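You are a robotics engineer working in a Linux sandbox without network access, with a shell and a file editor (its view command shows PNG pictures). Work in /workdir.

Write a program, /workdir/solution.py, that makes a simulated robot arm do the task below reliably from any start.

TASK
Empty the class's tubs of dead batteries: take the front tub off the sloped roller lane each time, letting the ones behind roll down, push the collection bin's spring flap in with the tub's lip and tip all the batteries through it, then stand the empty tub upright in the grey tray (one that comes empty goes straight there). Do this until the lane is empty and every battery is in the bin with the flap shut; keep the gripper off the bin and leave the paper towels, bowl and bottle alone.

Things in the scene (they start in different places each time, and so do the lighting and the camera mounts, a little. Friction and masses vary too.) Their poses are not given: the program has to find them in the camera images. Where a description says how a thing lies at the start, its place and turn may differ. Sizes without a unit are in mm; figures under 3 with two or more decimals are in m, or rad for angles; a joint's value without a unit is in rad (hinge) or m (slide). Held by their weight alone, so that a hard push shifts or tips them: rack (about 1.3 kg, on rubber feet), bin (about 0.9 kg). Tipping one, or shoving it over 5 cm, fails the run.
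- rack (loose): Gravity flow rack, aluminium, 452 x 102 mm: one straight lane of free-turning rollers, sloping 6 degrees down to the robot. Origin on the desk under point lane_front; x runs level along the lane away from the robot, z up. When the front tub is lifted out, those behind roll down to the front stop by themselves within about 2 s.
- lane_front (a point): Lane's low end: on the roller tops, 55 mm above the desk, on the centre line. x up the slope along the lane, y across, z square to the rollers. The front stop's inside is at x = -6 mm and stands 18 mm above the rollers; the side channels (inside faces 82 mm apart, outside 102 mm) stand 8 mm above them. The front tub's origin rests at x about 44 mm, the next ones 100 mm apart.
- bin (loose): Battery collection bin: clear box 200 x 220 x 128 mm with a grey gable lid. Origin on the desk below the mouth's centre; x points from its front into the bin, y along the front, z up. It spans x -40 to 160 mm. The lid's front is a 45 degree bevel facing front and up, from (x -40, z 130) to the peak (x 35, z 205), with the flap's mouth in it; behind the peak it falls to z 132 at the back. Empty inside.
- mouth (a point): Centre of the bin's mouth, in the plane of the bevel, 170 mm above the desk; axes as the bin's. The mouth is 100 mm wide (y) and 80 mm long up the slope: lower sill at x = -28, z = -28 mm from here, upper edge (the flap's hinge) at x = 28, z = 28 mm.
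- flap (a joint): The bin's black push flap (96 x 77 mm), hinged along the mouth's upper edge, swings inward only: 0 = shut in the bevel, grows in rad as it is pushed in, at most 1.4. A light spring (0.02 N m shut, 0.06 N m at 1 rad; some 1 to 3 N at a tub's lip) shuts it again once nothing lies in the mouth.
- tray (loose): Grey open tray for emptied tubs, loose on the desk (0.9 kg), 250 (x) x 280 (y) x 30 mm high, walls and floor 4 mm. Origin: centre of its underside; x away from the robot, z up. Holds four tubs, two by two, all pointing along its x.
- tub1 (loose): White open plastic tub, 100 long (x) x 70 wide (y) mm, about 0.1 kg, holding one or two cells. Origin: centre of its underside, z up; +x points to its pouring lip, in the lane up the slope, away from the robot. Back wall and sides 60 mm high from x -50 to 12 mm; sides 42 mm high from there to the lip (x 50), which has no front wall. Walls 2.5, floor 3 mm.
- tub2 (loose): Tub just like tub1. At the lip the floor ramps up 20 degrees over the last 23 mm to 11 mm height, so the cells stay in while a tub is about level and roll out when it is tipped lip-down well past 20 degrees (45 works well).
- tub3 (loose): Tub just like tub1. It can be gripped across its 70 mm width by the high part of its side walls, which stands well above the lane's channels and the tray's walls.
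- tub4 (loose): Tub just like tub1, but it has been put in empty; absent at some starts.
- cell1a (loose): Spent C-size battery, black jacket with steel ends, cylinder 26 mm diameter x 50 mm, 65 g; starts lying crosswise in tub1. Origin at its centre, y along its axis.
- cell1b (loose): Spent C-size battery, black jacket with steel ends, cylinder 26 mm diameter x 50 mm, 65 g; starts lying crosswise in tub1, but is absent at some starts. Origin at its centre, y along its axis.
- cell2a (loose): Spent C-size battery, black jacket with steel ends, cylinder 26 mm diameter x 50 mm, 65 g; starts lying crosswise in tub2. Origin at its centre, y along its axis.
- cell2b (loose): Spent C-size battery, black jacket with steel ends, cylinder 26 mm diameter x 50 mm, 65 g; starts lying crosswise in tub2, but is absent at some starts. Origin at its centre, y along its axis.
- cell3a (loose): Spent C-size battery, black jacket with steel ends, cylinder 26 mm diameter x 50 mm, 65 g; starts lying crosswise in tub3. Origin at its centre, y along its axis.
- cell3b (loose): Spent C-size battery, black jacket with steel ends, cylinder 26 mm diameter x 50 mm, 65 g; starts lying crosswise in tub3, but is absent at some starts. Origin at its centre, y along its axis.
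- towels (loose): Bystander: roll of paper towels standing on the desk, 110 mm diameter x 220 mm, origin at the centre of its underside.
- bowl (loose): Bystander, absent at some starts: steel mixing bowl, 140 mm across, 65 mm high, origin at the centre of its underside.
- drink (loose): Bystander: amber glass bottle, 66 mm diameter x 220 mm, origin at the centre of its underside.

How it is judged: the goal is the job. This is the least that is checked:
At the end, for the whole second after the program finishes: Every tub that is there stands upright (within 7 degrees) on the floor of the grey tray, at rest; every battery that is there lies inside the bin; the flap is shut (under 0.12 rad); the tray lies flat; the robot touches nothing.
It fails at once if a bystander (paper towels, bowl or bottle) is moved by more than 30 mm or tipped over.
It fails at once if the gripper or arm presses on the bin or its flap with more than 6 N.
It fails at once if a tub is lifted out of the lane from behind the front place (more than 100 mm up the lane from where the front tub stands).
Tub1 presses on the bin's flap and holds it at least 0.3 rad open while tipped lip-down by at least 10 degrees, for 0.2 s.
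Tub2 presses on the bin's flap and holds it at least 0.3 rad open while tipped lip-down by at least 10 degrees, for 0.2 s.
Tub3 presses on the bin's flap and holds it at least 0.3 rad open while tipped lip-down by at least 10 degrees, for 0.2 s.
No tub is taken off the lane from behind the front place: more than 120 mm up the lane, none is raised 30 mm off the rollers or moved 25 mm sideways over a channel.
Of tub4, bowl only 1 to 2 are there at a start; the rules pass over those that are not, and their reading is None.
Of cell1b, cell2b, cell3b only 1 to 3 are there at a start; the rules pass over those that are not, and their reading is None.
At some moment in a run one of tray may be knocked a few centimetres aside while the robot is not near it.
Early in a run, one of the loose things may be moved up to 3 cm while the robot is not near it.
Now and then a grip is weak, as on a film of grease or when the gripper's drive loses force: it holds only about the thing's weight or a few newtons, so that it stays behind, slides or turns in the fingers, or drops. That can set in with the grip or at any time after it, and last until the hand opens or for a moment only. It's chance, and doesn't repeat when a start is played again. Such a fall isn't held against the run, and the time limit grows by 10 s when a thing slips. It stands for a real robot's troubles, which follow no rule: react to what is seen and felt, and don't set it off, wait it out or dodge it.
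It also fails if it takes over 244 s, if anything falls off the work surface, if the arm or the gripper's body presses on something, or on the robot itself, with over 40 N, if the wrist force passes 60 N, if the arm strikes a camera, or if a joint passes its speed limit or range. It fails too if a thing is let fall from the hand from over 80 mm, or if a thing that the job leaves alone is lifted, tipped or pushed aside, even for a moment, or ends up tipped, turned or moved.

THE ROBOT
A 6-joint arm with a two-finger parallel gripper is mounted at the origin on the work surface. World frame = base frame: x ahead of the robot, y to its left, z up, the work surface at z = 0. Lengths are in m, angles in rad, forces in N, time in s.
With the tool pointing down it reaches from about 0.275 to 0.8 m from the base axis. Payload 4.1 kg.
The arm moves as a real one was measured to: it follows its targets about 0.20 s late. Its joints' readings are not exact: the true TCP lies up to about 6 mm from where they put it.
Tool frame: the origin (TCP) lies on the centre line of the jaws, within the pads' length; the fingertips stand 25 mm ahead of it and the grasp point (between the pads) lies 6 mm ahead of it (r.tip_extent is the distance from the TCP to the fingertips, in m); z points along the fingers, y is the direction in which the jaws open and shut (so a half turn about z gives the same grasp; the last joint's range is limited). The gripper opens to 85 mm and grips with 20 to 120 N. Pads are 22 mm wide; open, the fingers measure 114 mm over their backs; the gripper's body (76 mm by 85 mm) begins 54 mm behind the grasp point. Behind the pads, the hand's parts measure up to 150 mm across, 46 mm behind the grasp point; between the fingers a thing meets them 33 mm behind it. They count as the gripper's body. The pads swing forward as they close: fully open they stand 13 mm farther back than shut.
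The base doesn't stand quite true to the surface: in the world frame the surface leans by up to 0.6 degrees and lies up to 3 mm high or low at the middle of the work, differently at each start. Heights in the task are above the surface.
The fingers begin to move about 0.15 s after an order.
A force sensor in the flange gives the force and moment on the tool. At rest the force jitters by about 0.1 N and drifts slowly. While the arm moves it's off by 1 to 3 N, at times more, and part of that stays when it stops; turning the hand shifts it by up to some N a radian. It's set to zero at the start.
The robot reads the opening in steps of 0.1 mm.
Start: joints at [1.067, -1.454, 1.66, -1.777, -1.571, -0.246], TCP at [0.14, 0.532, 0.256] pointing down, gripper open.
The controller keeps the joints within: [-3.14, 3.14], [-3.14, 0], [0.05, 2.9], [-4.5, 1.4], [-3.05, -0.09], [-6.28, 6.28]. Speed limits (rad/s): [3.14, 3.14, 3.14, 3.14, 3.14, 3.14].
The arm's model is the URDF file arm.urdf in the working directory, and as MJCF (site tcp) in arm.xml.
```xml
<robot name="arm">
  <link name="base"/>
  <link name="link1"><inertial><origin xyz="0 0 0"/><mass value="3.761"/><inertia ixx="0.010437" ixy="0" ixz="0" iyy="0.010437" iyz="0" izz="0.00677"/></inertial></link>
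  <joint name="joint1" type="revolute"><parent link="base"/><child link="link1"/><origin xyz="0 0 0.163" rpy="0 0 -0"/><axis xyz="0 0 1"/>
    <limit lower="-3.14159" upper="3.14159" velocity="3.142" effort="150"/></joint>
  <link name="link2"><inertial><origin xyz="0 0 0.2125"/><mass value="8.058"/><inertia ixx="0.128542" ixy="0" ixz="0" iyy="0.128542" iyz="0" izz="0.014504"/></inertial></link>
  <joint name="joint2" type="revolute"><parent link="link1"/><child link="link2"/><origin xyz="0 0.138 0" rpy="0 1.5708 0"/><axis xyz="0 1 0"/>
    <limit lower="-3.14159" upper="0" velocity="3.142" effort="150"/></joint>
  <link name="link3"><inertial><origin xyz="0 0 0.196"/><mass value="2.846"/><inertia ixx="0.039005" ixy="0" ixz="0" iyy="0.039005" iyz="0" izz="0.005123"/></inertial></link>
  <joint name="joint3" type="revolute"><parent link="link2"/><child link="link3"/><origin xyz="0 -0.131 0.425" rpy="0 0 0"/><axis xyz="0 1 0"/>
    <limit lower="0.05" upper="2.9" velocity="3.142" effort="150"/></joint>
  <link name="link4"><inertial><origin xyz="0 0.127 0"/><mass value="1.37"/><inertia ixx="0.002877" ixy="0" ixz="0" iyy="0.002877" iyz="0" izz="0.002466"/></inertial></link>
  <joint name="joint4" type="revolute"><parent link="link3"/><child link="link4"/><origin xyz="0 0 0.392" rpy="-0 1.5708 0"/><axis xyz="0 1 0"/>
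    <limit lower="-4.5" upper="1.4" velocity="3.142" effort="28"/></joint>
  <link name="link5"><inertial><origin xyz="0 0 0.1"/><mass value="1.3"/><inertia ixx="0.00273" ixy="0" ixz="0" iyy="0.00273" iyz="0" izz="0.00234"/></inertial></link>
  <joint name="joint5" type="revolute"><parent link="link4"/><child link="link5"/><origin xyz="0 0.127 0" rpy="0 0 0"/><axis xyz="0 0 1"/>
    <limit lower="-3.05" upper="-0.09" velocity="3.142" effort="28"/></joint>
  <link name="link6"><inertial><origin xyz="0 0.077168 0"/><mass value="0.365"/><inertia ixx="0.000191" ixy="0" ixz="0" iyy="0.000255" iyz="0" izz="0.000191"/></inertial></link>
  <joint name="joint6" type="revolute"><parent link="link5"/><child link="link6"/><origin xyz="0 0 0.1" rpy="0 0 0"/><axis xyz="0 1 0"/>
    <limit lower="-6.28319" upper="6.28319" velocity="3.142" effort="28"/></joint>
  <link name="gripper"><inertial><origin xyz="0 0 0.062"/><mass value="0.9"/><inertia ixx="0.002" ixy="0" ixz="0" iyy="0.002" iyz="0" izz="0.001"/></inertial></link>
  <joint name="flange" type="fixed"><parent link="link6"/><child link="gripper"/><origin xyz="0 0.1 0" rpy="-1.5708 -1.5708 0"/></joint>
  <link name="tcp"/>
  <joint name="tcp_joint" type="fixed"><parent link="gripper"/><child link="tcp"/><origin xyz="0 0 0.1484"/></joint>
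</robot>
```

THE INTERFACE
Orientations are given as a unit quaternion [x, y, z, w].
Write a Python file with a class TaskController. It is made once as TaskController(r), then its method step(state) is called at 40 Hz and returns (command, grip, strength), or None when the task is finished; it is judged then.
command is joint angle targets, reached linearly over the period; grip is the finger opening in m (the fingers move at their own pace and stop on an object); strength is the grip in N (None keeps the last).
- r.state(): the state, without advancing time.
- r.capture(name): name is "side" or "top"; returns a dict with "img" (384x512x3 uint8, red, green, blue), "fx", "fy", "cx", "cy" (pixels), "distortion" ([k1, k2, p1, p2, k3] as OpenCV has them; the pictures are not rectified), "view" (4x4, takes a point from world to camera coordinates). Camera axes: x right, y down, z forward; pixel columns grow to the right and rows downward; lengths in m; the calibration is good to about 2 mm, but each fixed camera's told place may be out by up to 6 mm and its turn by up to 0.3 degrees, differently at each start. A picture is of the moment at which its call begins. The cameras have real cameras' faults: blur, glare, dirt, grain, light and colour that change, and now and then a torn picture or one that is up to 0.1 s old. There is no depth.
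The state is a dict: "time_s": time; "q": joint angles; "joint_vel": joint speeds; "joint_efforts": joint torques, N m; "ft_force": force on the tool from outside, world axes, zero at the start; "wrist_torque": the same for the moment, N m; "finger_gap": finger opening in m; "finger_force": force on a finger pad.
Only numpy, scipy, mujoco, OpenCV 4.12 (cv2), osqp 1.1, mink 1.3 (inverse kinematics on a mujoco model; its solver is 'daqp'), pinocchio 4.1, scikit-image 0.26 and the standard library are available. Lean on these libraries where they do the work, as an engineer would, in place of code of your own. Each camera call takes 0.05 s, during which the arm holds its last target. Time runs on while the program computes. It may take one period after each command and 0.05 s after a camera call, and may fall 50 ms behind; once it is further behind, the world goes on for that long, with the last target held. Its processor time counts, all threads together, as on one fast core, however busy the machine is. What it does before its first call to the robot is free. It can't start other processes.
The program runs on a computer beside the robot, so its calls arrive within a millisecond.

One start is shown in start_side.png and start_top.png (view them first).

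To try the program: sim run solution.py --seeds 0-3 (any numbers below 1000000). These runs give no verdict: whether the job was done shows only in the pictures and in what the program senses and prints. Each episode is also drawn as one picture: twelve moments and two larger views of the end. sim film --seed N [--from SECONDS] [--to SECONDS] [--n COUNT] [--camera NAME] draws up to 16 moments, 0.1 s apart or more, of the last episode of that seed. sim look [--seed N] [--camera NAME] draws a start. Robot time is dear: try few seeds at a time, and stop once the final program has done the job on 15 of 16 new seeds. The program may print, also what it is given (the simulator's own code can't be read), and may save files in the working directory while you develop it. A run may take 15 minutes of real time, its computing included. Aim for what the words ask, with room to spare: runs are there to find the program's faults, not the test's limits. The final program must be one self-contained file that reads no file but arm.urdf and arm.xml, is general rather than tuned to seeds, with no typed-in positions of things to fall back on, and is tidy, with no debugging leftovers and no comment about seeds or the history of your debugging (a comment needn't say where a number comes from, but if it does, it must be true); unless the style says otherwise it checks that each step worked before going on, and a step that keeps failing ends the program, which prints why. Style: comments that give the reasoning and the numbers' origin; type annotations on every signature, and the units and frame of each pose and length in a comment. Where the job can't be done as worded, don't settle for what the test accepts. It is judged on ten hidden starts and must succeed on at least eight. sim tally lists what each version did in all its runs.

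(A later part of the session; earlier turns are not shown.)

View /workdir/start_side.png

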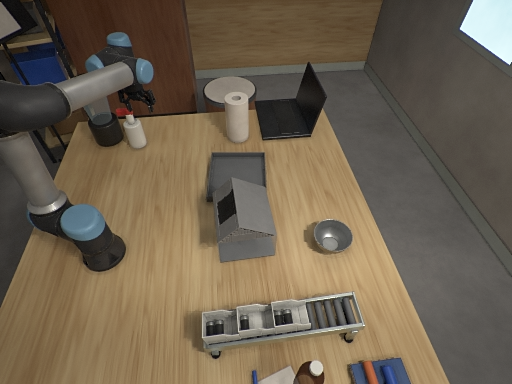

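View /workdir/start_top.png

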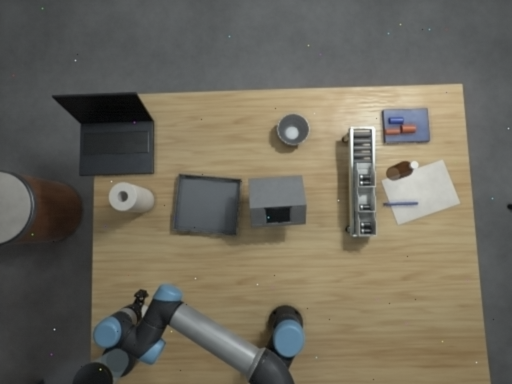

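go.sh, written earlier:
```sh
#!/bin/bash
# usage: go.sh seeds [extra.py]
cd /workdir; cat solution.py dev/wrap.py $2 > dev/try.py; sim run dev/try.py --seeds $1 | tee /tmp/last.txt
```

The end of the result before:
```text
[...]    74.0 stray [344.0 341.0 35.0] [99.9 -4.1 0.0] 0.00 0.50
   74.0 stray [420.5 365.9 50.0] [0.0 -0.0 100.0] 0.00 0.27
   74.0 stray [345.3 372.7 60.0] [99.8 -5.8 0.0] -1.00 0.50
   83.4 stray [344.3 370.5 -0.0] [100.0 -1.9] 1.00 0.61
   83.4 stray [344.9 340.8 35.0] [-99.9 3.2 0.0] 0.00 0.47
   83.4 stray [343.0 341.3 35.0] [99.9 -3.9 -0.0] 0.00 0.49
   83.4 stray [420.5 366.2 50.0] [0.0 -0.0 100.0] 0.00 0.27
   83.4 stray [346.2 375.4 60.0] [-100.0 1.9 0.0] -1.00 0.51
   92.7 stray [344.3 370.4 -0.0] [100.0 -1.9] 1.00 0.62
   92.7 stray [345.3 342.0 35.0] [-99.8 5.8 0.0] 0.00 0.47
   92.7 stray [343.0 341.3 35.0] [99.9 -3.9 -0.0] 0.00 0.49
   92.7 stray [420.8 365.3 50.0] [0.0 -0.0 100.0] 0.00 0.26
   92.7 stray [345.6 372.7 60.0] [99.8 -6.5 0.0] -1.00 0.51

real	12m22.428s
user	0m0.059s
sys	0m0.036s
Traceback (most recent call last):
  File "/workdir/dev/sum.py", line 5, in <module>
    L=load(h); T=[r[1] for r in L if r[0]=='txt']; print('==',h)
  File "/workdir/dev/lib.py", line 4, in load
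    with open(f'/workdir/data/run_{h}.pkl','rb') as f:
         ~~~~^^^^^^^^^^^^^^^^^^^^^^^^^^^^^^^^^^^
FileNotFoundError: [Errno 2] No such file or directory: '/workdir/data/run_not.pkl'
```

```bash
cd /workdir && cat -n solution.py | sed -n 1,620p
```

```bash
cd /workdir && cat -n solution.py | sed -n 620,1250p
```

```bash
cd /workdir && cat dev/wrap.py dev/go.sh dev/sum.py dev/drop.py dev/spill.py dev/show.py dev/held.py dev/f.py; sim tally
```

```text
     1	"""Empty the tubs of a gravity lane into a flap bin and stand them in a tray.
     2	
     3	Conventions: lengths are in m and angles in rad unless a comment says mm or degrees. A pose is a
     4	4x4 matrix, in the world frame unless its comment names another. The frames of the things are
     5	those of the task sheet. The hand frame has its origin at the TCP, y along the jaws' travel and z
     6	pointing back up the fingers, so a hand that hangs straight down has no roll or pitch.
     7	"""
     8	from __future__ import annotations
     9	
    10	import copy
    11	import itertools
    12	from dataclasses import dataclass, field
    13	from typing import Any, Generator, NoReturn, Sequence
    14	
    15	import cv2
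    16	import mink
    17	import mujoco
    18	import numpy as np
    19	from numpy.linalg import inv, norm
    20	from scipy.ndimage import map_coordinates, uniform_filter1d
    21	from scipy.signal import detrend
    22	from scipy.spatial.transform import Rotation
    23	
    24	cv2.setNumThreads(1)
    25	
    26	Array = np.ndarray
    27	Numbers = Sequence[float] | Array
    28	Line = Sequence[Numbers]
    29	Steps = Generator[None, None, Any]  # yields once per control period
    30	
    31	MM = 1e-3
    32	DEG = np.pi / 180
    33	PERIOD = 1 / 40  # s
    34	
    35	
    36	class Setback(Exception):
    37	    """A step did not work; the program looks again and retries."""
    38	
    39	
    40	class Failure(Exception):
    41	    """The job cannot go on."""
    42	
    43	
    44	# ---------------------------------------------------------------------------------- geometry
    45	
    46	
    47	def poses(rows: Array) -> Array:
    48	    """Poses from rows of (x, y, z, roll, pitch, yaw). Positive pitch dips the x axis."""
    49	    out = np.tile(np.eye(4), (len(rows), 1, 1))
    50	    out[:, :3, 3] = rows[:, :3]
    51	    out[:, :3, :3] = Rotation.from_euler("xyz", rows[:, 3:]).as_matrix()
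    52	    return out
    53	
    54	
    55	def pose(x: float = 0, y: float = 0, z: float = 0,
    56	         roll: float = 0, pitch: float = 0, yaw: float = 0) -> Array:
    57	    return poses(np.array([[x, y, z, roll, pitch, yaw]], float))[0]
    58	
    59	
    60	def coords(frame: Array) -> Array:
    61	    """(x, y, z, roll, pitch, yaw) of a pose."""
    62	    return np.r_[frame[:3, 3], Rotation.from_matrix(frame[:3, :3]).as_euler("xyz")]
    63	
    64	
    65	def apply(frame: Array, points: Numbers) -> Array:
    66	    return np.asarray(points) @ frame[:3, :3].T + frame[:3, 3]
    67	
    68	
    69	def lattice(*axes: Numbers) -> Array:
    70	    """Every combination of the axes' values, one to a row."""
    71	    return np.stack(np.meshgrid(*axes, indexing="ij"), -1).reshape(-1, len(axes)).astype(float)
    72	
    73	
    74	def at_height(frame: Array, z: float) -> Array:
    75	    return pose(z=z - frame[2, 3]) @ frame
    76	
    77	
    78	def box(low: Numbers, high: Numbers, frame: Array = np.eye(4)) -> Array:
    79	    """A solid, as the map from the cube [-1, 1]^3 onto it. The corners are in mm in `frame`.
    80	
    81	    It is shrunk by 0.5 mm so that it does not hide the edges that lie on its own surface."""
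    82	    low, high = np.array(low) * MM, np.array(high) * MM
    83	    return frame @ pose(*(low + high) / 2) @ np.diag([*((high - low) / 2 - 0.5 * MM), 1])
    84	
    85	
    86	def hidden(points: Array, eye: Array, solids: Sequence[Array]) -> Array:
    87	    """Which points have a solid between them and the eye (slab test)."""
    88	    if not len(solids):
    89	        return np.zeros(len(points), bool)
    90	    to_cube = inv(np.array(solids))
    91	    turn = to_cube[:, :3, :3].transpose(0, 2, 1)
    92	    start, ray = points @ turn + to_cube[:, None, :3, 3], (eye - points) @ turn + 1e-9
    93	    a, b = (-1 - start) / ray, (1 - start) / ray
    94	    return (np.minimum(a, b).max(2).clip(0) < np.maximum(a, b).min(2)).any(0)
    95	
    96	
    97	def clearance(points: Array, solids: Sequence[Array]) -> Array:
    98	    """Least distance to any solid (along its axes, negative inside) over each set of points.
    99	
   100	    `points` is (..., n, 3) and the result (...)."""
   101	    least = np.full(points.shape[:-2], np.inf)
   102	    for solid in solids:
   103	        outside = (abs(apply(inv(solid), points)) - 1) * norm(solid[:3, :3], axis=0)
   104	        least = np.minimum(least, outside.max(-1).min(-1))
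   105	    return least
   106	
   107	
   108	def carried(frames: Array, points: Array) -> Array:
   109	    """The same points of a body at each of several poses: (poses, n, 3)."""
   110	    return points @ frames[:, :3, :3].transpose(0, 2, 1) + frames[:, None, :3, 3]
   111	
   112	
   113	# ------------------------------------------------------------------------- models of the things
   114	
   115	
   116	@dataclass
   117	class Shape:
   118	    """Points along a thing's edges and the solids that can hide them, in the thing's frame."""
   119	
   120	    points: Array
   121	    tangents: Array
   122	    is_rim: Array  # the top of a thin white wall, which may show as a bright line
   123	    solids: list[Array]
   124	
   125	    def part(self, which: Array | slice) -> Shape:
   126	        return Shape(self.points[which], self.tangents[which], self.is_rim[which], self.solids)
   127	
   128	    def moved(self, frame: Array) -> Shape:
   129	        return Shape(apply(frame, self.points), self.tangents @ frame[:3, :3].T, self.is_rim,
   130	                     [frame @ solid for solid in self.solids])
   131	
   132	    def __add__(self, other: Shape) -> Shape:
   133	        return Shape(np.r_[self.points, other.points], np.r_[self.tangents, other.tangents],
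   134	                     np.r_[self.is_rim, other.is_rim], self.solids + other.solids)
   135	
   136	
   137	def wireframe(spacing: float, edges: list[Line], solids: list[Array],
   138	              rims: Sequence[Line] = ()) -> Shape:
   139	    """A shape that is symmetric in y, from the polylines of its +y half (mm)."""
   140	    rows = []
   141	    for index, line in enumerate([*edges, *rims]):
   142	        for a, b in itertools.pairwise(np.array(line, float)):
   143	            count = max(1, round(norm(b - a) / spacing))
   144	            rows += [[*(a + (b - a) * (i + 0.5) / count) * MM, *(b - a) / norm(b - a),
   145	                      index >= len(edges)] for i in range(count)]
   146	    table = np.array(rows)
   147	    half = Shape(table[:, :3], table[:, 3:6], table[:, 6] > 0, solids)
   148	    return half + half.moved(np.diag([1.0, -1, 1, 1]))
   149	
   150	
   151	def loop(x0: float, z0: float, x1: float, z1: float, y: float) -> Line:
   152	    """The +y half of a rectangle that runs from (x0, z0) to (x1, z1)."""
   153	    return [(x0, 0, z0), (x0, y, z0), (x1, y, z1), (x1, 0, z1)]
   154	
   155	
   156	# Sizes in mm from the task sheet. The slope of the tub's wall from x = 12 to 27, the place of the
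   157	# rack's ends and the outline of the fingers' linkage were measured in the camera pictures.
   158	TUB = wireframe(
   159	    6, [loop(-50, 0, 50, 0, 35), [(-50, 35, 0), (-50, 35, 60)], [(50, 35, 0), (50, 35, 42)],
   160	        [(50, 0, 11), (50, 32, 11)]],
   161	    [box((-50, 32, 0), (13, 35, 60)), box((13, 32, 0), (19, 35, 51)),
   162	     box((10, 32, 0), (50, 35, 42)), box((-50, 0, 0), (-47, 35, 60)),
   163	     box((-50, -35, 0), (50, 35, 3))],
   164	    rims=[[(-49, 0, 60), (-49, 34, 60), (12, 34, 60), (27, 34, 42), (50, 34, 42)]])
   165	TRAY = wireframe(
   166	    14, [loop(-125, 30, 125, 30, 140), loop(-125, 0, 125, 0, 140), loop(-121, 4, 121, 4, 136)],
   167	    [box((-125, -140, 0), (125, 140, 4)), box((-125, 136, 0), (125, 140, 30)),
   168	     box((-125, -140, 0), (-121, 140, 30)), box((121, -140, 0), (125, 140, 30))])
   169	BIN = wireframe(  # lid, floor (seen through the clear walls) and mouth
   170	    10, [loop(-40, 130, 35, 205, 110), [(35, 110, 205), (160, 110, 132), (160, 0, 132)],
   171	         loop(-40, 2, 160, 2, 110), loop(-28, 142, 28, 198, 50)],
   172	    [box((0, -110, -4), (106, 110, 0), pose(-0.040, 0, 0.130, pitch=-45 * DEG)),
   173	     box((0, -110, -4), (145, 110, 0), pose(0.035, 0, 0.205, pitch=30.3 * DEG))])
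   174	LANE = pose(z=0.055, pitch=-6 * DEG)  # lane_front in the rack's frame
   175	RACK = wireframe(
   176	    12, [[(-10, 0, 18), (-10, 51, 18)], [(442, 0, 18), (442, 51, 18)],
   177	         [(-10, 51, 8), (442, 51, 8)], [(-6, 41, 8), (438, 41, 8)]],
   178	    [box((-10, 41, -25), (442, 51, 8)), box((-10, -41, -25), (442, 41, 0))]).moved(LANE)
   179	OPEN_FINGERS = wireframe(  # hand frame: the outline of pads, fingers and linkage seen from -x
   180	    4, [[(-7, 42.5, 14), (-7, 42.5, -12), (-7, 49, -12)],
   181	        [(-3, 49, -11), (-3, 57, -11), (-3, 57, 14)],
   182	        [(-9, 60, 32), (-9, 74, 32), (-9, 69, 64)]], [])
   183	HAND_SOLIDS = [  # hand frame, jaws on a tub: fingers, linkage, body
   184	    box((-12, 35, -19), (12, 50, 22)), box((-12, -50, -19), (12, -35, 22)),
   185	    box((-20, -70, 22), (20, 70, 75)), box((-40, -43, 48), (40, 43, 150))]
   186	LINK_SOLIDS = {  # in each link's frame, generous: they only decide which edges not to look for
   187	    "link1": box((-75, -75, -163), (75, 75, 75)), "link2": box((-62, -70, -62), (62, 70, 487)),
   188	    "link3": box((-48, -55, -60), (48, 55, 437)), "link4": box((-44, -60, -44), (44, 127, 44)),
   189	    "link5": box((-44, -44, -60), (44, 44, 100)), "link6": box((-44, -60, -44), (44, 100, 44))}
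   190	
   191	# What the hand and a carried tub have to keep clear of, each in its thing's frame.
   192	TUB_BODY = box((-50, -35, 0), (50, 35, 60))
   193	CELL_BODY = box((-22, -22, -13), (22, 22, 13))  # square: the pictures do not show its turn
   194	RACK_BODY = box((-12, -53, -100), (442, 53, 10), LANE)
   195	FULL_RACK_BODY = box((-12, -53, -100), (442, 53, 62), LANE)
   196	BIN_BODY = box((-45, -115, 0), (165, 115, 205))  # 5 mm fat: the hand must not touch it
   197	TRAY_BODY = box((-125, -140, 0), (125, 140, 30))
   198	TRAY_WALLS = [solid for solid in TRAY.solids if solid[2, 3] > 0.01]
   199	
   200	
   201	def hand_points(opening: float) -> Array:
   202	    """Points on the fingers, linkage, body and wrist, in the hand frame."""
   203	    finger = opening / 2 / MM + np.array([0, 14])
   204	    return np.r_[lattice((-11, 0, 11), np.r_[finger, -finger], (-15, 0, 15)),
   205	                 lattice((-19, 19), np.linspace(-75, 75, 7), (32, 52, 72)),
   206	                 lattice((-40, 0, 40), (-43, 0, 43), np.linspace(48, 288, 7))] * MM
   207	
   208	
   209	def lane_place(index: int) -> Array:
   210	    """Where the tub that is `index` places behind the front one rests, in the rack's frame."""
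   211	    return LANE @ pose(0.044 + 0.1 * index)
   212	
   213	
   214	def loaded_rack(count: int) -> Shape:
   215	    return sum((TUB.part(TUB.is_rim).moved(lane_place(i)) for i in range(count)), RACK)
   216	
   217	
   218	# ------------------------------------------------------------------------------------- vision
   219	
   220	
   221	class View:
   222	    """One undistorted picture, with maps of how edge-like each pixel is and in which direction.
   223	
   224	    Directions are kept as doubled angles, so that an edge's polarity does not matter and clutter
   225	    cancels when a map is blurred. Working on logarithms takes out exposure and white balance."""
   226	
   227	    def __init__(self, shot: dict[str, Any]) -> None:
   228	        lens = np.array([[shot["fx"], 0, shot["cx"]], [0, shot["fy"], shot["cy"]], [0, 0, 1]])
   229	        image = cv2.undistort(np.float32(shot["img"]), lens, np.array(shot["distortion"]))
   230	        self.matrix = lens @ np.array(shot["view"])[:3]  # world -> pixels
   231	        self.eye = inv(shot["view"])[:3, 3]
   232	        log = np.log(image + 12)  # the offset keeps the grain of black parts from dominating
   233	        self.light = log.mean(2)
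   234	        self.warmth = log[..., 0] - log[..., 2]  # high on wood, low on grey and white things
   235	
   236	        step = 0j
   237	        for channel in (self.light, 2 * self.warmth):
   238	            smooth = cv2.GaussianBlur(channel, (0, 0), 0.6) / 32
   239	            step = step + (cv2.Scharr(smooth, -1, 1, 0) + 1j * cv2.Scharr(smooth, -1, 0, 1)) ** 2
   240	        size = np.sqrt(abs(step)) + 1e-6
   241	        step /= size * (size + 0.08)  # saturates, so a few strong edges cannot outvote the rest
   242	        # The top-hat keeps thin bright lines and drops the bright side of a plain step.
   243	        lines = cv2.GaussianBlur(cv2.morphologyEx(self.light, cv2.MORPH_TOPHAT,
   244	                                                  np.ones((3, 3), np.uint8)), (0, 0), 0.6)
   245	        xx, yy, xy = (cv2.Sobel(lines, -1, *order) / 4 for order in ((2, 0), (0, 2), (1, 1)))
   246	        ridge = (yy - xx - 2j * xy) * (xx + yy < 0)
   247	        ridge /= abs(ridge) + 0.04
   248	        maps = np.dstack([step.real, step.imag, ridge.real, ridge.imag]).astype(np.float32)
   249	        self.fine, self.coarse = (cv2.GaussianBlur(maps, (0, 0), blur) for blur in (0.5, 1.3))
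   250	
   251	    def shifted(self, shift: Array) -> View:
   252	        """This view corrected for showing everything displaced by `shift` (world)."""
   253	        other = copy.copy(self)
   254	        other.matrix, other.eye = self.matrix @ pose(*shift), self.eye - shift
   255	        return other
   256	
   257	    def without(self, points: Array) -> View:
   258	        """This view with no edges in or near the outline of the world points."""
   259	        keep = np.ones(self.light.shape, np.uint8)
   260	        cv2.fillConvexPoly(keep, cv2.convexHull(np.int32(self.project(points).round())), 0)
   261	        keep = cv2.erode(keep, np.ones((5, 5), np.uint8))[..., None]
   262	        other = copy.copy(self)
   263	        other.fine, other.coarse = self.fine * keep, self.coarse * keep
   264	        return other
   265	
   266	    def project(self, points: Array) -> Array:
   267	        pixels = points @ self.matrix[:, :3].T + self.matrix[:, 3]
   268	        return (pixels[..., :2] / pixels[..., 2:]).astype(np.float32)
   269	
   270	    def sample(self, image: Array, points: Array) -> Array:
   271	        """The image's values where the world points are seen."""
   272	        pixels = np.moveaxis(self.project(points), -1, 0)
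   273	        return map_coordinates(image, pixels[::-1], order=1, mode="nearest")
   274	
   275	    def visible(self, shape: Shape, frame: Array, solids: list[Array]) -> Shape:
   276	        """The points in sight at this pose, one to a pixel so that no edge counts twice."""
   277	        placed = shape.moved(frame)
   278	        seen = np.flatnonzero(~hidden(placed.points, self.eye, placed.solids + solids))
   279	        pixels = (self.project(placed.points[seen]) / 1.3).round() @ (1, 1000)
< truncated lines 280-354 >
...art(TUB.is_rim), tub, solids)
   355	        seen = inside[~hidden(inside, view.eye, solids + TUB.moved(tub).solids)]
   356	        if len(seen) > 0.6 * len(inside) and len(rim.points):
   357	            bright = np.median(view.sample(view.light, apply(tub, rim.points)))
   358	            patches = view.sample(cv2.GaussianBlur(view.light, (0, 0), 0.7), seen)
   359	            shares.append((bright - np.percentile(patches, 3)) / shadow)
   360	    return float(max(shares))
   361	
   362	
   363	def blob_contrast(view: View, spots: Array) -> Array:
   364	    """How much darker (log units) each spot is than the darkest part of a ring round it. The ring
   365	    takes in one cell or two side by side; a shadow along a wall runs through it and fails."""
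   366	    light = cv2.GaussianBlur(view.light, (0, 0), 0.8)
   367	    angles = np.arange(0, 360, 15) * DEG
   368	    ring = np.c_[np.cos(angles), np.sin(angles), 0 * angles]
   369	    core, inner, outer = (view.sample(light, spots[:, None] + radius * ring)
   370	                          for radius in (0.007, 0.032, 0.046))
   371	    return np.maximum(inner, outer).min(1) - core.mean(1)
   372	
   373	
   374	def find_cells(views: Sequence[View], before: Sequence[View], floor: float,
   375	               solids: list[Array]) -> list[Array]:
   376	    """Centres of cells on the desk or in the tray (at about world z `floor`): dark blobs of their
   377	    size that were not there `before`, seen from above and, unless hidden, from the side."""
   378	    side, top = views
   379	    spots = lattice(np.arange(0.1, 0.85, 0.003), np.arange(-0.6, 0.7, 0.003), (floor + 0.013,))
   380	    darkened = top.sample(cv2.GaussianBlur(before[1].light - top.light, (0, 0), 1.5), spots)
   381	    spots = spots[darkened - np.median(darkened) > 0.2]
   382	    spots = spots[~hidden(spots, top.eye, solids)]
   383	    from_top = blob_contrast(top, spots)
   384	    from_side = np.where(hidden(spots, side.eye, solids), from_top, blob_contrast(side, spots))
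   385	    scores, found = np.minimum(from_top + 0.1, (from_top + from_side) / 2), []
   386	    while len(scores) and scores.max() > CELL_CONTRAST:
   387	        found.append(spots[scores.argmax()])
   388	        trace("cell", found[-1] * 1000, from_top[scores.argmax()], from_side[scores.argmax()])
   389	        scores[norm(spots - found[-1], axis=1) < 0.04] = 0
   390	    return found
   391	
   392	
   393	@dataclass
   394	class Fixture:
   395	    """The rack, bin or tray: its pose, and how far each camera shows things near it displaced."""
   396	
   397	    name: str
   398	    shape: Shape
   399	    pose: Array
   400	    shifts: Array = field(default_factory=lambda: np.zeros((2, 3)))  # side, top; world
   401	
   402	    def local(self, views: Sequence[View]) -> list[View]:
   403	        return [view.shifted(shift) for view, shift in zip(views, self.shifts)]
   404	
   405	    def solids(self) -> list[Array]:
   406	        return self.shape.moved(self.pose).solids
   407	
   408	    def track(self, views: Sequence[View], solids: list[Array]) -> None:
   409	        """Follow a knock of some centimetres."""
   410	        found, score = fit(self.local(views), self.shape, self.pose, flat(0.066, 0.25),
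   411	                           flat(0.006, 0.05), solids)
   412	        trace(self.name, coords(inv(self.pose) @ found) * 1000, score)
   413	        if score < FIXTURE_SCORE:
   414	            raise Setback(f"the {self.name} cannot be made out")
   415	        self.pose = found
   416	
   417	    def reconcile(self, views: Sequence[View], shifts: Array, desk: float, top_weight: float,
   418	                  solids: list[Array]) -> None:
   419	        """Fit in each camera alone, and correct the shifts so that both agree on one pose."""
   420	        self.shifts = shifts
   421	        side, top = (coords(fit([view], self.shape, at_height(self.pose, desk), flat(0.028, 0.03),
   422	                                flat(0.004, 0.015), solids)[0]) for view in self.local(views))
   423	        agreed = side + top_weight * (top - side)
   424	        agreed[5] = (side[5] + top[5]) / 2
   425	        self.pose = pose(*agreed)
   426	        self.shifts = shifts + np.array([side[:3], top[:3]]) - agreed[:3]
   427	        trace(self.name, agreed * 1000, self.shifts.ravel() * 1000)
   428	
   429	
   430	FIXTURE_SCORE = 0.25
   431	TUB_SCORE = 0.3
   432	CELL_CONTRAST = 0.24
   433	
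   434	
   435	def trace(*what: Any) -> None:
   436	    pass
   437	
   438	
   439	# ---------------------------------------------------------------------------------------- arm
   440	
   441	TOOL = pose(roll=np.pi)  # the tool frame in the hand frame, and the other way round
   442	OPEN = 0.085
   443	SOFT_GRIP, FIRM_GRIP = 25.0, 80.0  # N
   444	JOINT_SPEED = 1.6  # rad/s, half the limit
   445	ELBOW_RANGE = (0.3, 2.7)  # nearly stretched; folded as at the stated least reach of 0.275 m
   446	
   447	
   448	class Arm:
   449	    """Kinematics and guarded motion. The moves are generators that set `target` each period."""
   450	
   451	    def __init__(self) -> None:
   452	        self.model = mujoco.MjModel.from_xml_path("arm.xml")
   453	        self.config = mink.Configuration(self.model)
   454	        self.task = mink.FrameTask("tcp", "site", position_cost=1.0, orientation_cost=0.3)
   455	        self.state: dict[str, Array] = {}
   456	        self.target = np.zeros(6)  # joint angles
   457	        self.aim = np.zeros(6)  # coordinates of the commanded hand pose, yaw unwrapped
   458	        self.opening, self.strength = OPEN, SOFT_GRIP
   459	        self.held_width: float | None = None  # of the thing that should be between the pads
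   460	        self.mind_weak_grip = False  # whether a fall of the pads' force interrupts a move
   461	
   462	    def sense(self, state: dict[str, Any]) -> None:
   463	        first = not self.state
   464	        self.state = {key: np.array(value) for key, value in state.items()}
   465	        if first:
   466	            self.target, self.aim = self.state["q"], coords(self.hand())
   467	
   468	    def hand(self, joints: Array | None = None) -> Array:
   469	        """The hand's pose at these joint angles, by default the measured ones."""
   470	        self.config.update(self.state["q"] if joints is None else joints)
   471	        return self.config.get_transform_frame_to_world("tcp", "site").as_matrix() @ TOOL
   472	
   473	    def solids(self) -> list[Array]:
   474	        hand = self.hand()
   475	        return [hand @ solid for solid in HAND_SOLIDS] + [
   476	            self.config.get_transform_frame_to_world(link, "body").as_matrix() @ solid
   477	            for link, solid in LINK_SOLIDS.items()]
   478	
   479	    def plan(self, goals: Sequence[Array]) -> tuple[Array, Array] | None:
   480	        """Hand coordinates and joint angles along straight legs; None if out of reach."""
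   481	        path, joints = [self.aim], [self.target]
   482	        for goal in goals:
   483	            start, end = path[-1], coords(goal)
   484	            # Turn the shorter way, unless that would wind the wrist up.
   485	            end[5] = min((yaw for yaw in end[5] + 2 * np.pi * np.arange(-1, 2) if abs(yaw) < 4),
   486	                         key=lambda yaw: abs(yaw - start[5]))
   487	            count = 1 + int(max(norm((end - start)[:3]) / 0.02, norm((end - start)[3:]) / 0.08))
   488	            path += list(np.linspace(start, end, count + 1)[1:])
   489	        self.config.update(self.target)
   490	        for frame in poses(np.array(path[1:])):
   491	            # Folded much past its working range, the wrist meets the shoulder.
   492	            if not self.converge(frame, 8) or self.config.q[2] > ELBOW_RANGE[1] + 0.04:
   493	                return None
   494	            joints.append(self.config.q.copy())
   495	        return np.array(path), np.array(joints)
   496	
   497	    def converge(self, frame: Array, iterations: int) -> bool:
   498	        self.task.set_target(mink.SE3.from_matrix(frame @ TOOL))
   499	        for _ in range(iterations):
   500	            change = mink.solve_ik(self.config, [self.task], 1.0, "daqp", damping=1e-6)
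   501	            self.config.integrate_inplace(change / max(1, abs(change).max() / 0.4), 1.0)
   502	            if abs(change).max() < 2e-3:
   503	                return bool(norm(self.task.compute_error(self.config)) < 1e-3)
   504	        return False
   505	
   506	    def ease(self, frame: Array) -> float:
   507	        """How far (rad) the elbow stays inside its range at this hand pose; negative if not."""
   508	        bearing = np.arctan2(frame[1, 3], frame[0, 3]) - 0.3
   509	        self.config.update(np.array([bearing, -1.45, 1.7, -1.8, -np.pi / 2,
   510	                                     bearing - coords(frame)[5] - np.pi / 2]))
   511	        if not self.converge(frame, 25):
   512	            return -1.0
   513	        elbow = self.config.q[2]
   514	        return float(min(elbow - ELBOW_RANGE[0], ELBOW_RANGE[1] - elbow))
   515	
   516	    def wait(self, seconds: float) -> Steps:
   517	        for _ in range(round(seconds / PERIOD)):
   518	            yield
   519	            self.check_hold()
   520	
   521	    def halt(self, joints: Array) -> None:
   522	        yaw, self.target, self.aim = self.aim[5], joints, coords(self.hand(joints))
   523	        self.aim[5] = np.unwrap([yaw, self.aim[5]])[1]
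   524	
   525	    def check_hold(self) -> None:
   526	        if not self.held_width:
   527	            return
   528	        if self.state["finger_gap"] < self.held_width - 0.005:
   529	            self.held_width = None
   530	            raise Setback("the load slipped out of the fingers")
   531	        if self.mind_weak_grip and self.state["finger_force"] < FIRM_GRIP / 3:
   532	            self.mind_weak_grip = False
   533	            raise Setback("the grip went weak")
   534	
   535	    def feel(self, *goals: Array, speed: float, turn: float = 1.2, limit: float = 4.0,
   536	             settle: float = 0.3) -> Steps:
   537	        """Move through the hand poses until the force changes by `limit` (N).
   538	
   539	        Returns the hand's pose at that contact, or None if there was none."""
   540	        planned = self.plan(goals)
   541	        if planned is None:
   542	            raise Setback("a move is out of the arm's reach")
   543	        legs, joint_legs = (np.diff(rows, axis=0) for rows in planned)
   544	        times = np.r_[0, np.cumsum(1e-6 + np.max([
   545	            norm(legs[:, :3], axis=1) / speed, norm(legs[:, 3:], axis=1) / turn,
   546	            abs(joint_legs).max(1) / JOINT_SPEED], axis=0))]
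   547	        # Two moving averages bound acceleration and jerk; slow moves need hardly any.
   548	        half = 5 if speed > 0.1 else 2
   549	        ticks = np.arange(-2 * half, times[-1] / PERIOD + 2 * half + 1) * PERIOD
   550	        rows = np.array([np.interp(ticks, times, column) for column in np.hstack(planned).T]).T
   551	        for _ in range(2):
   552	            rows = uniform_filter1d(rows, 2 * half + 1, axis=0, mode="nearest")
   553	        rest_force, trail = self.state["ft_force"], [self.state["q"]]
   554	        for row in [*rows, *[rows[-1]] * round(settle / PERIOD)]:
   555	            self.aim, self.target = row[:6], row[6:]
   556	            yield
   557	            self.check_hold()
   558	            if norm(self.state["ft_force"] - rest_force) > limit:
   559	                # The target leads the arm by 0.2 s: pull it back to just short of the contact.
   560	                contact = self.hand()
   561	                self.halt(trail[-3:][0])
   562	                yield from self.wait(0.25)
   563	                return contact
   564	            trail.append(self.state["q"])
   565	        return None
   566	
   567	    def move(self, *goals: Array, speed: float = 0.4, turn: float = 1.2,
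   568	             settle: float = 0.3) -> Steps:
   569	        """A move on which nothing should be met; 15 N is well above the sensor's error."""
   570	        contact = yield from self.feel(*goals, speed=speed, turn=turn, limit=15, settle=settle)
   571	        if contact is not None:
   572	            raise Setback("the hand ran into something")
   573	
   574	    def grip(self, least: float, most: float) -> Steps:
   575	        """Close on a thing whose width lies in this range, and check that it is held firmly.
   576	
   577	        The pads swing forward as they close, so they land softly before they squeeze."""
   578	        self.opening, self.strength = least - 0.008, SOFT_GRIP
   579	        yield from self.wait(0.3 + (self.state["finger_gap"] - least) / 0.12)
   580	        self.strength = FIRM_GRIP
   581	        yield from self.wait(0.35)
   582	        gap, force = float(self.state["finger_gap"]), self.state["finger_force"]
   583	        if not least < gap < most or force < FIRM_GRIP / 2:
   584	            raise Setback(f"no firm grip ({gap / MM:.0f} mm, {force:.0f} N)")
   585	        self.held_width, self.mind_weak_grip = gap, True
   586	
   587	    def release(self, opening: float = OPEN) -> Steps:
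   588	        self.held_width, self.opening = None, opening
   589	        yield from self.wait(0.45)
   590	
   591	
   592	# ---------------------------------------------------------------------------------------- job
   593	
   594	TRAVEL_HEIGHT = 0.195  # of the TCP over the desk: a held tub clears the tubs in lane and tray
   595	TRAY_FLOOR = 0.004
   596	MAX_SETBACKS = 8
   597	
   598	
   599	def grasp(lean: float, x: float = -0.017) -> Array:
   600	    """The hand's pose in a tub's frame, leaning back from the lip by `lean`.
   601	
   602	    By default the pads are over the centre of mass of a loaded tub, so that it has little cause to
   603	    turn. They sit higher with more lean, which keeps the linkage (27 mm behind the TCP) off the
   604	    rim."""
   605	    return pose(x, 0, 0.043 + 0.011 * abs(lean), pitch=-lean)
   606	
   607	
   608	def lip_at(x: float, z: float, tilt: float) -> Array:
   609	    """A tub's pose in the bin's frame, from its lip's place (mm from the mouth's centre) and its
   610	    lip-down tilt (degrees)."""
   611	    return pose(x * MM, 0, 0.170 + z * MM, pitch=tilt * DEG) @ pose(-0.050, 0, -0.011)
   612	
   613	
   614	# The tub goes in level, 11 mm over the sill, and tips only once its lip is inside. It is the top
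   615	# corners of the side walls, 31 mm above the lip, that hold the flap, so the cells' way out is
   616	# 31 mm times the cosine of the angle between flap and tub. At 62 degrees that passes their 26 mm
   617	# from x = -2 on, with under 2 N on the flap; at 50 degrees it takes enough to slide the bin.
   618	# From x = 8 on the walls meet the upper edge of the mouth.
   619	STAND_OFF = lip_at(-68, -5, -5)
   620	ENTRY = lip_at(-6, -6, 0)
```

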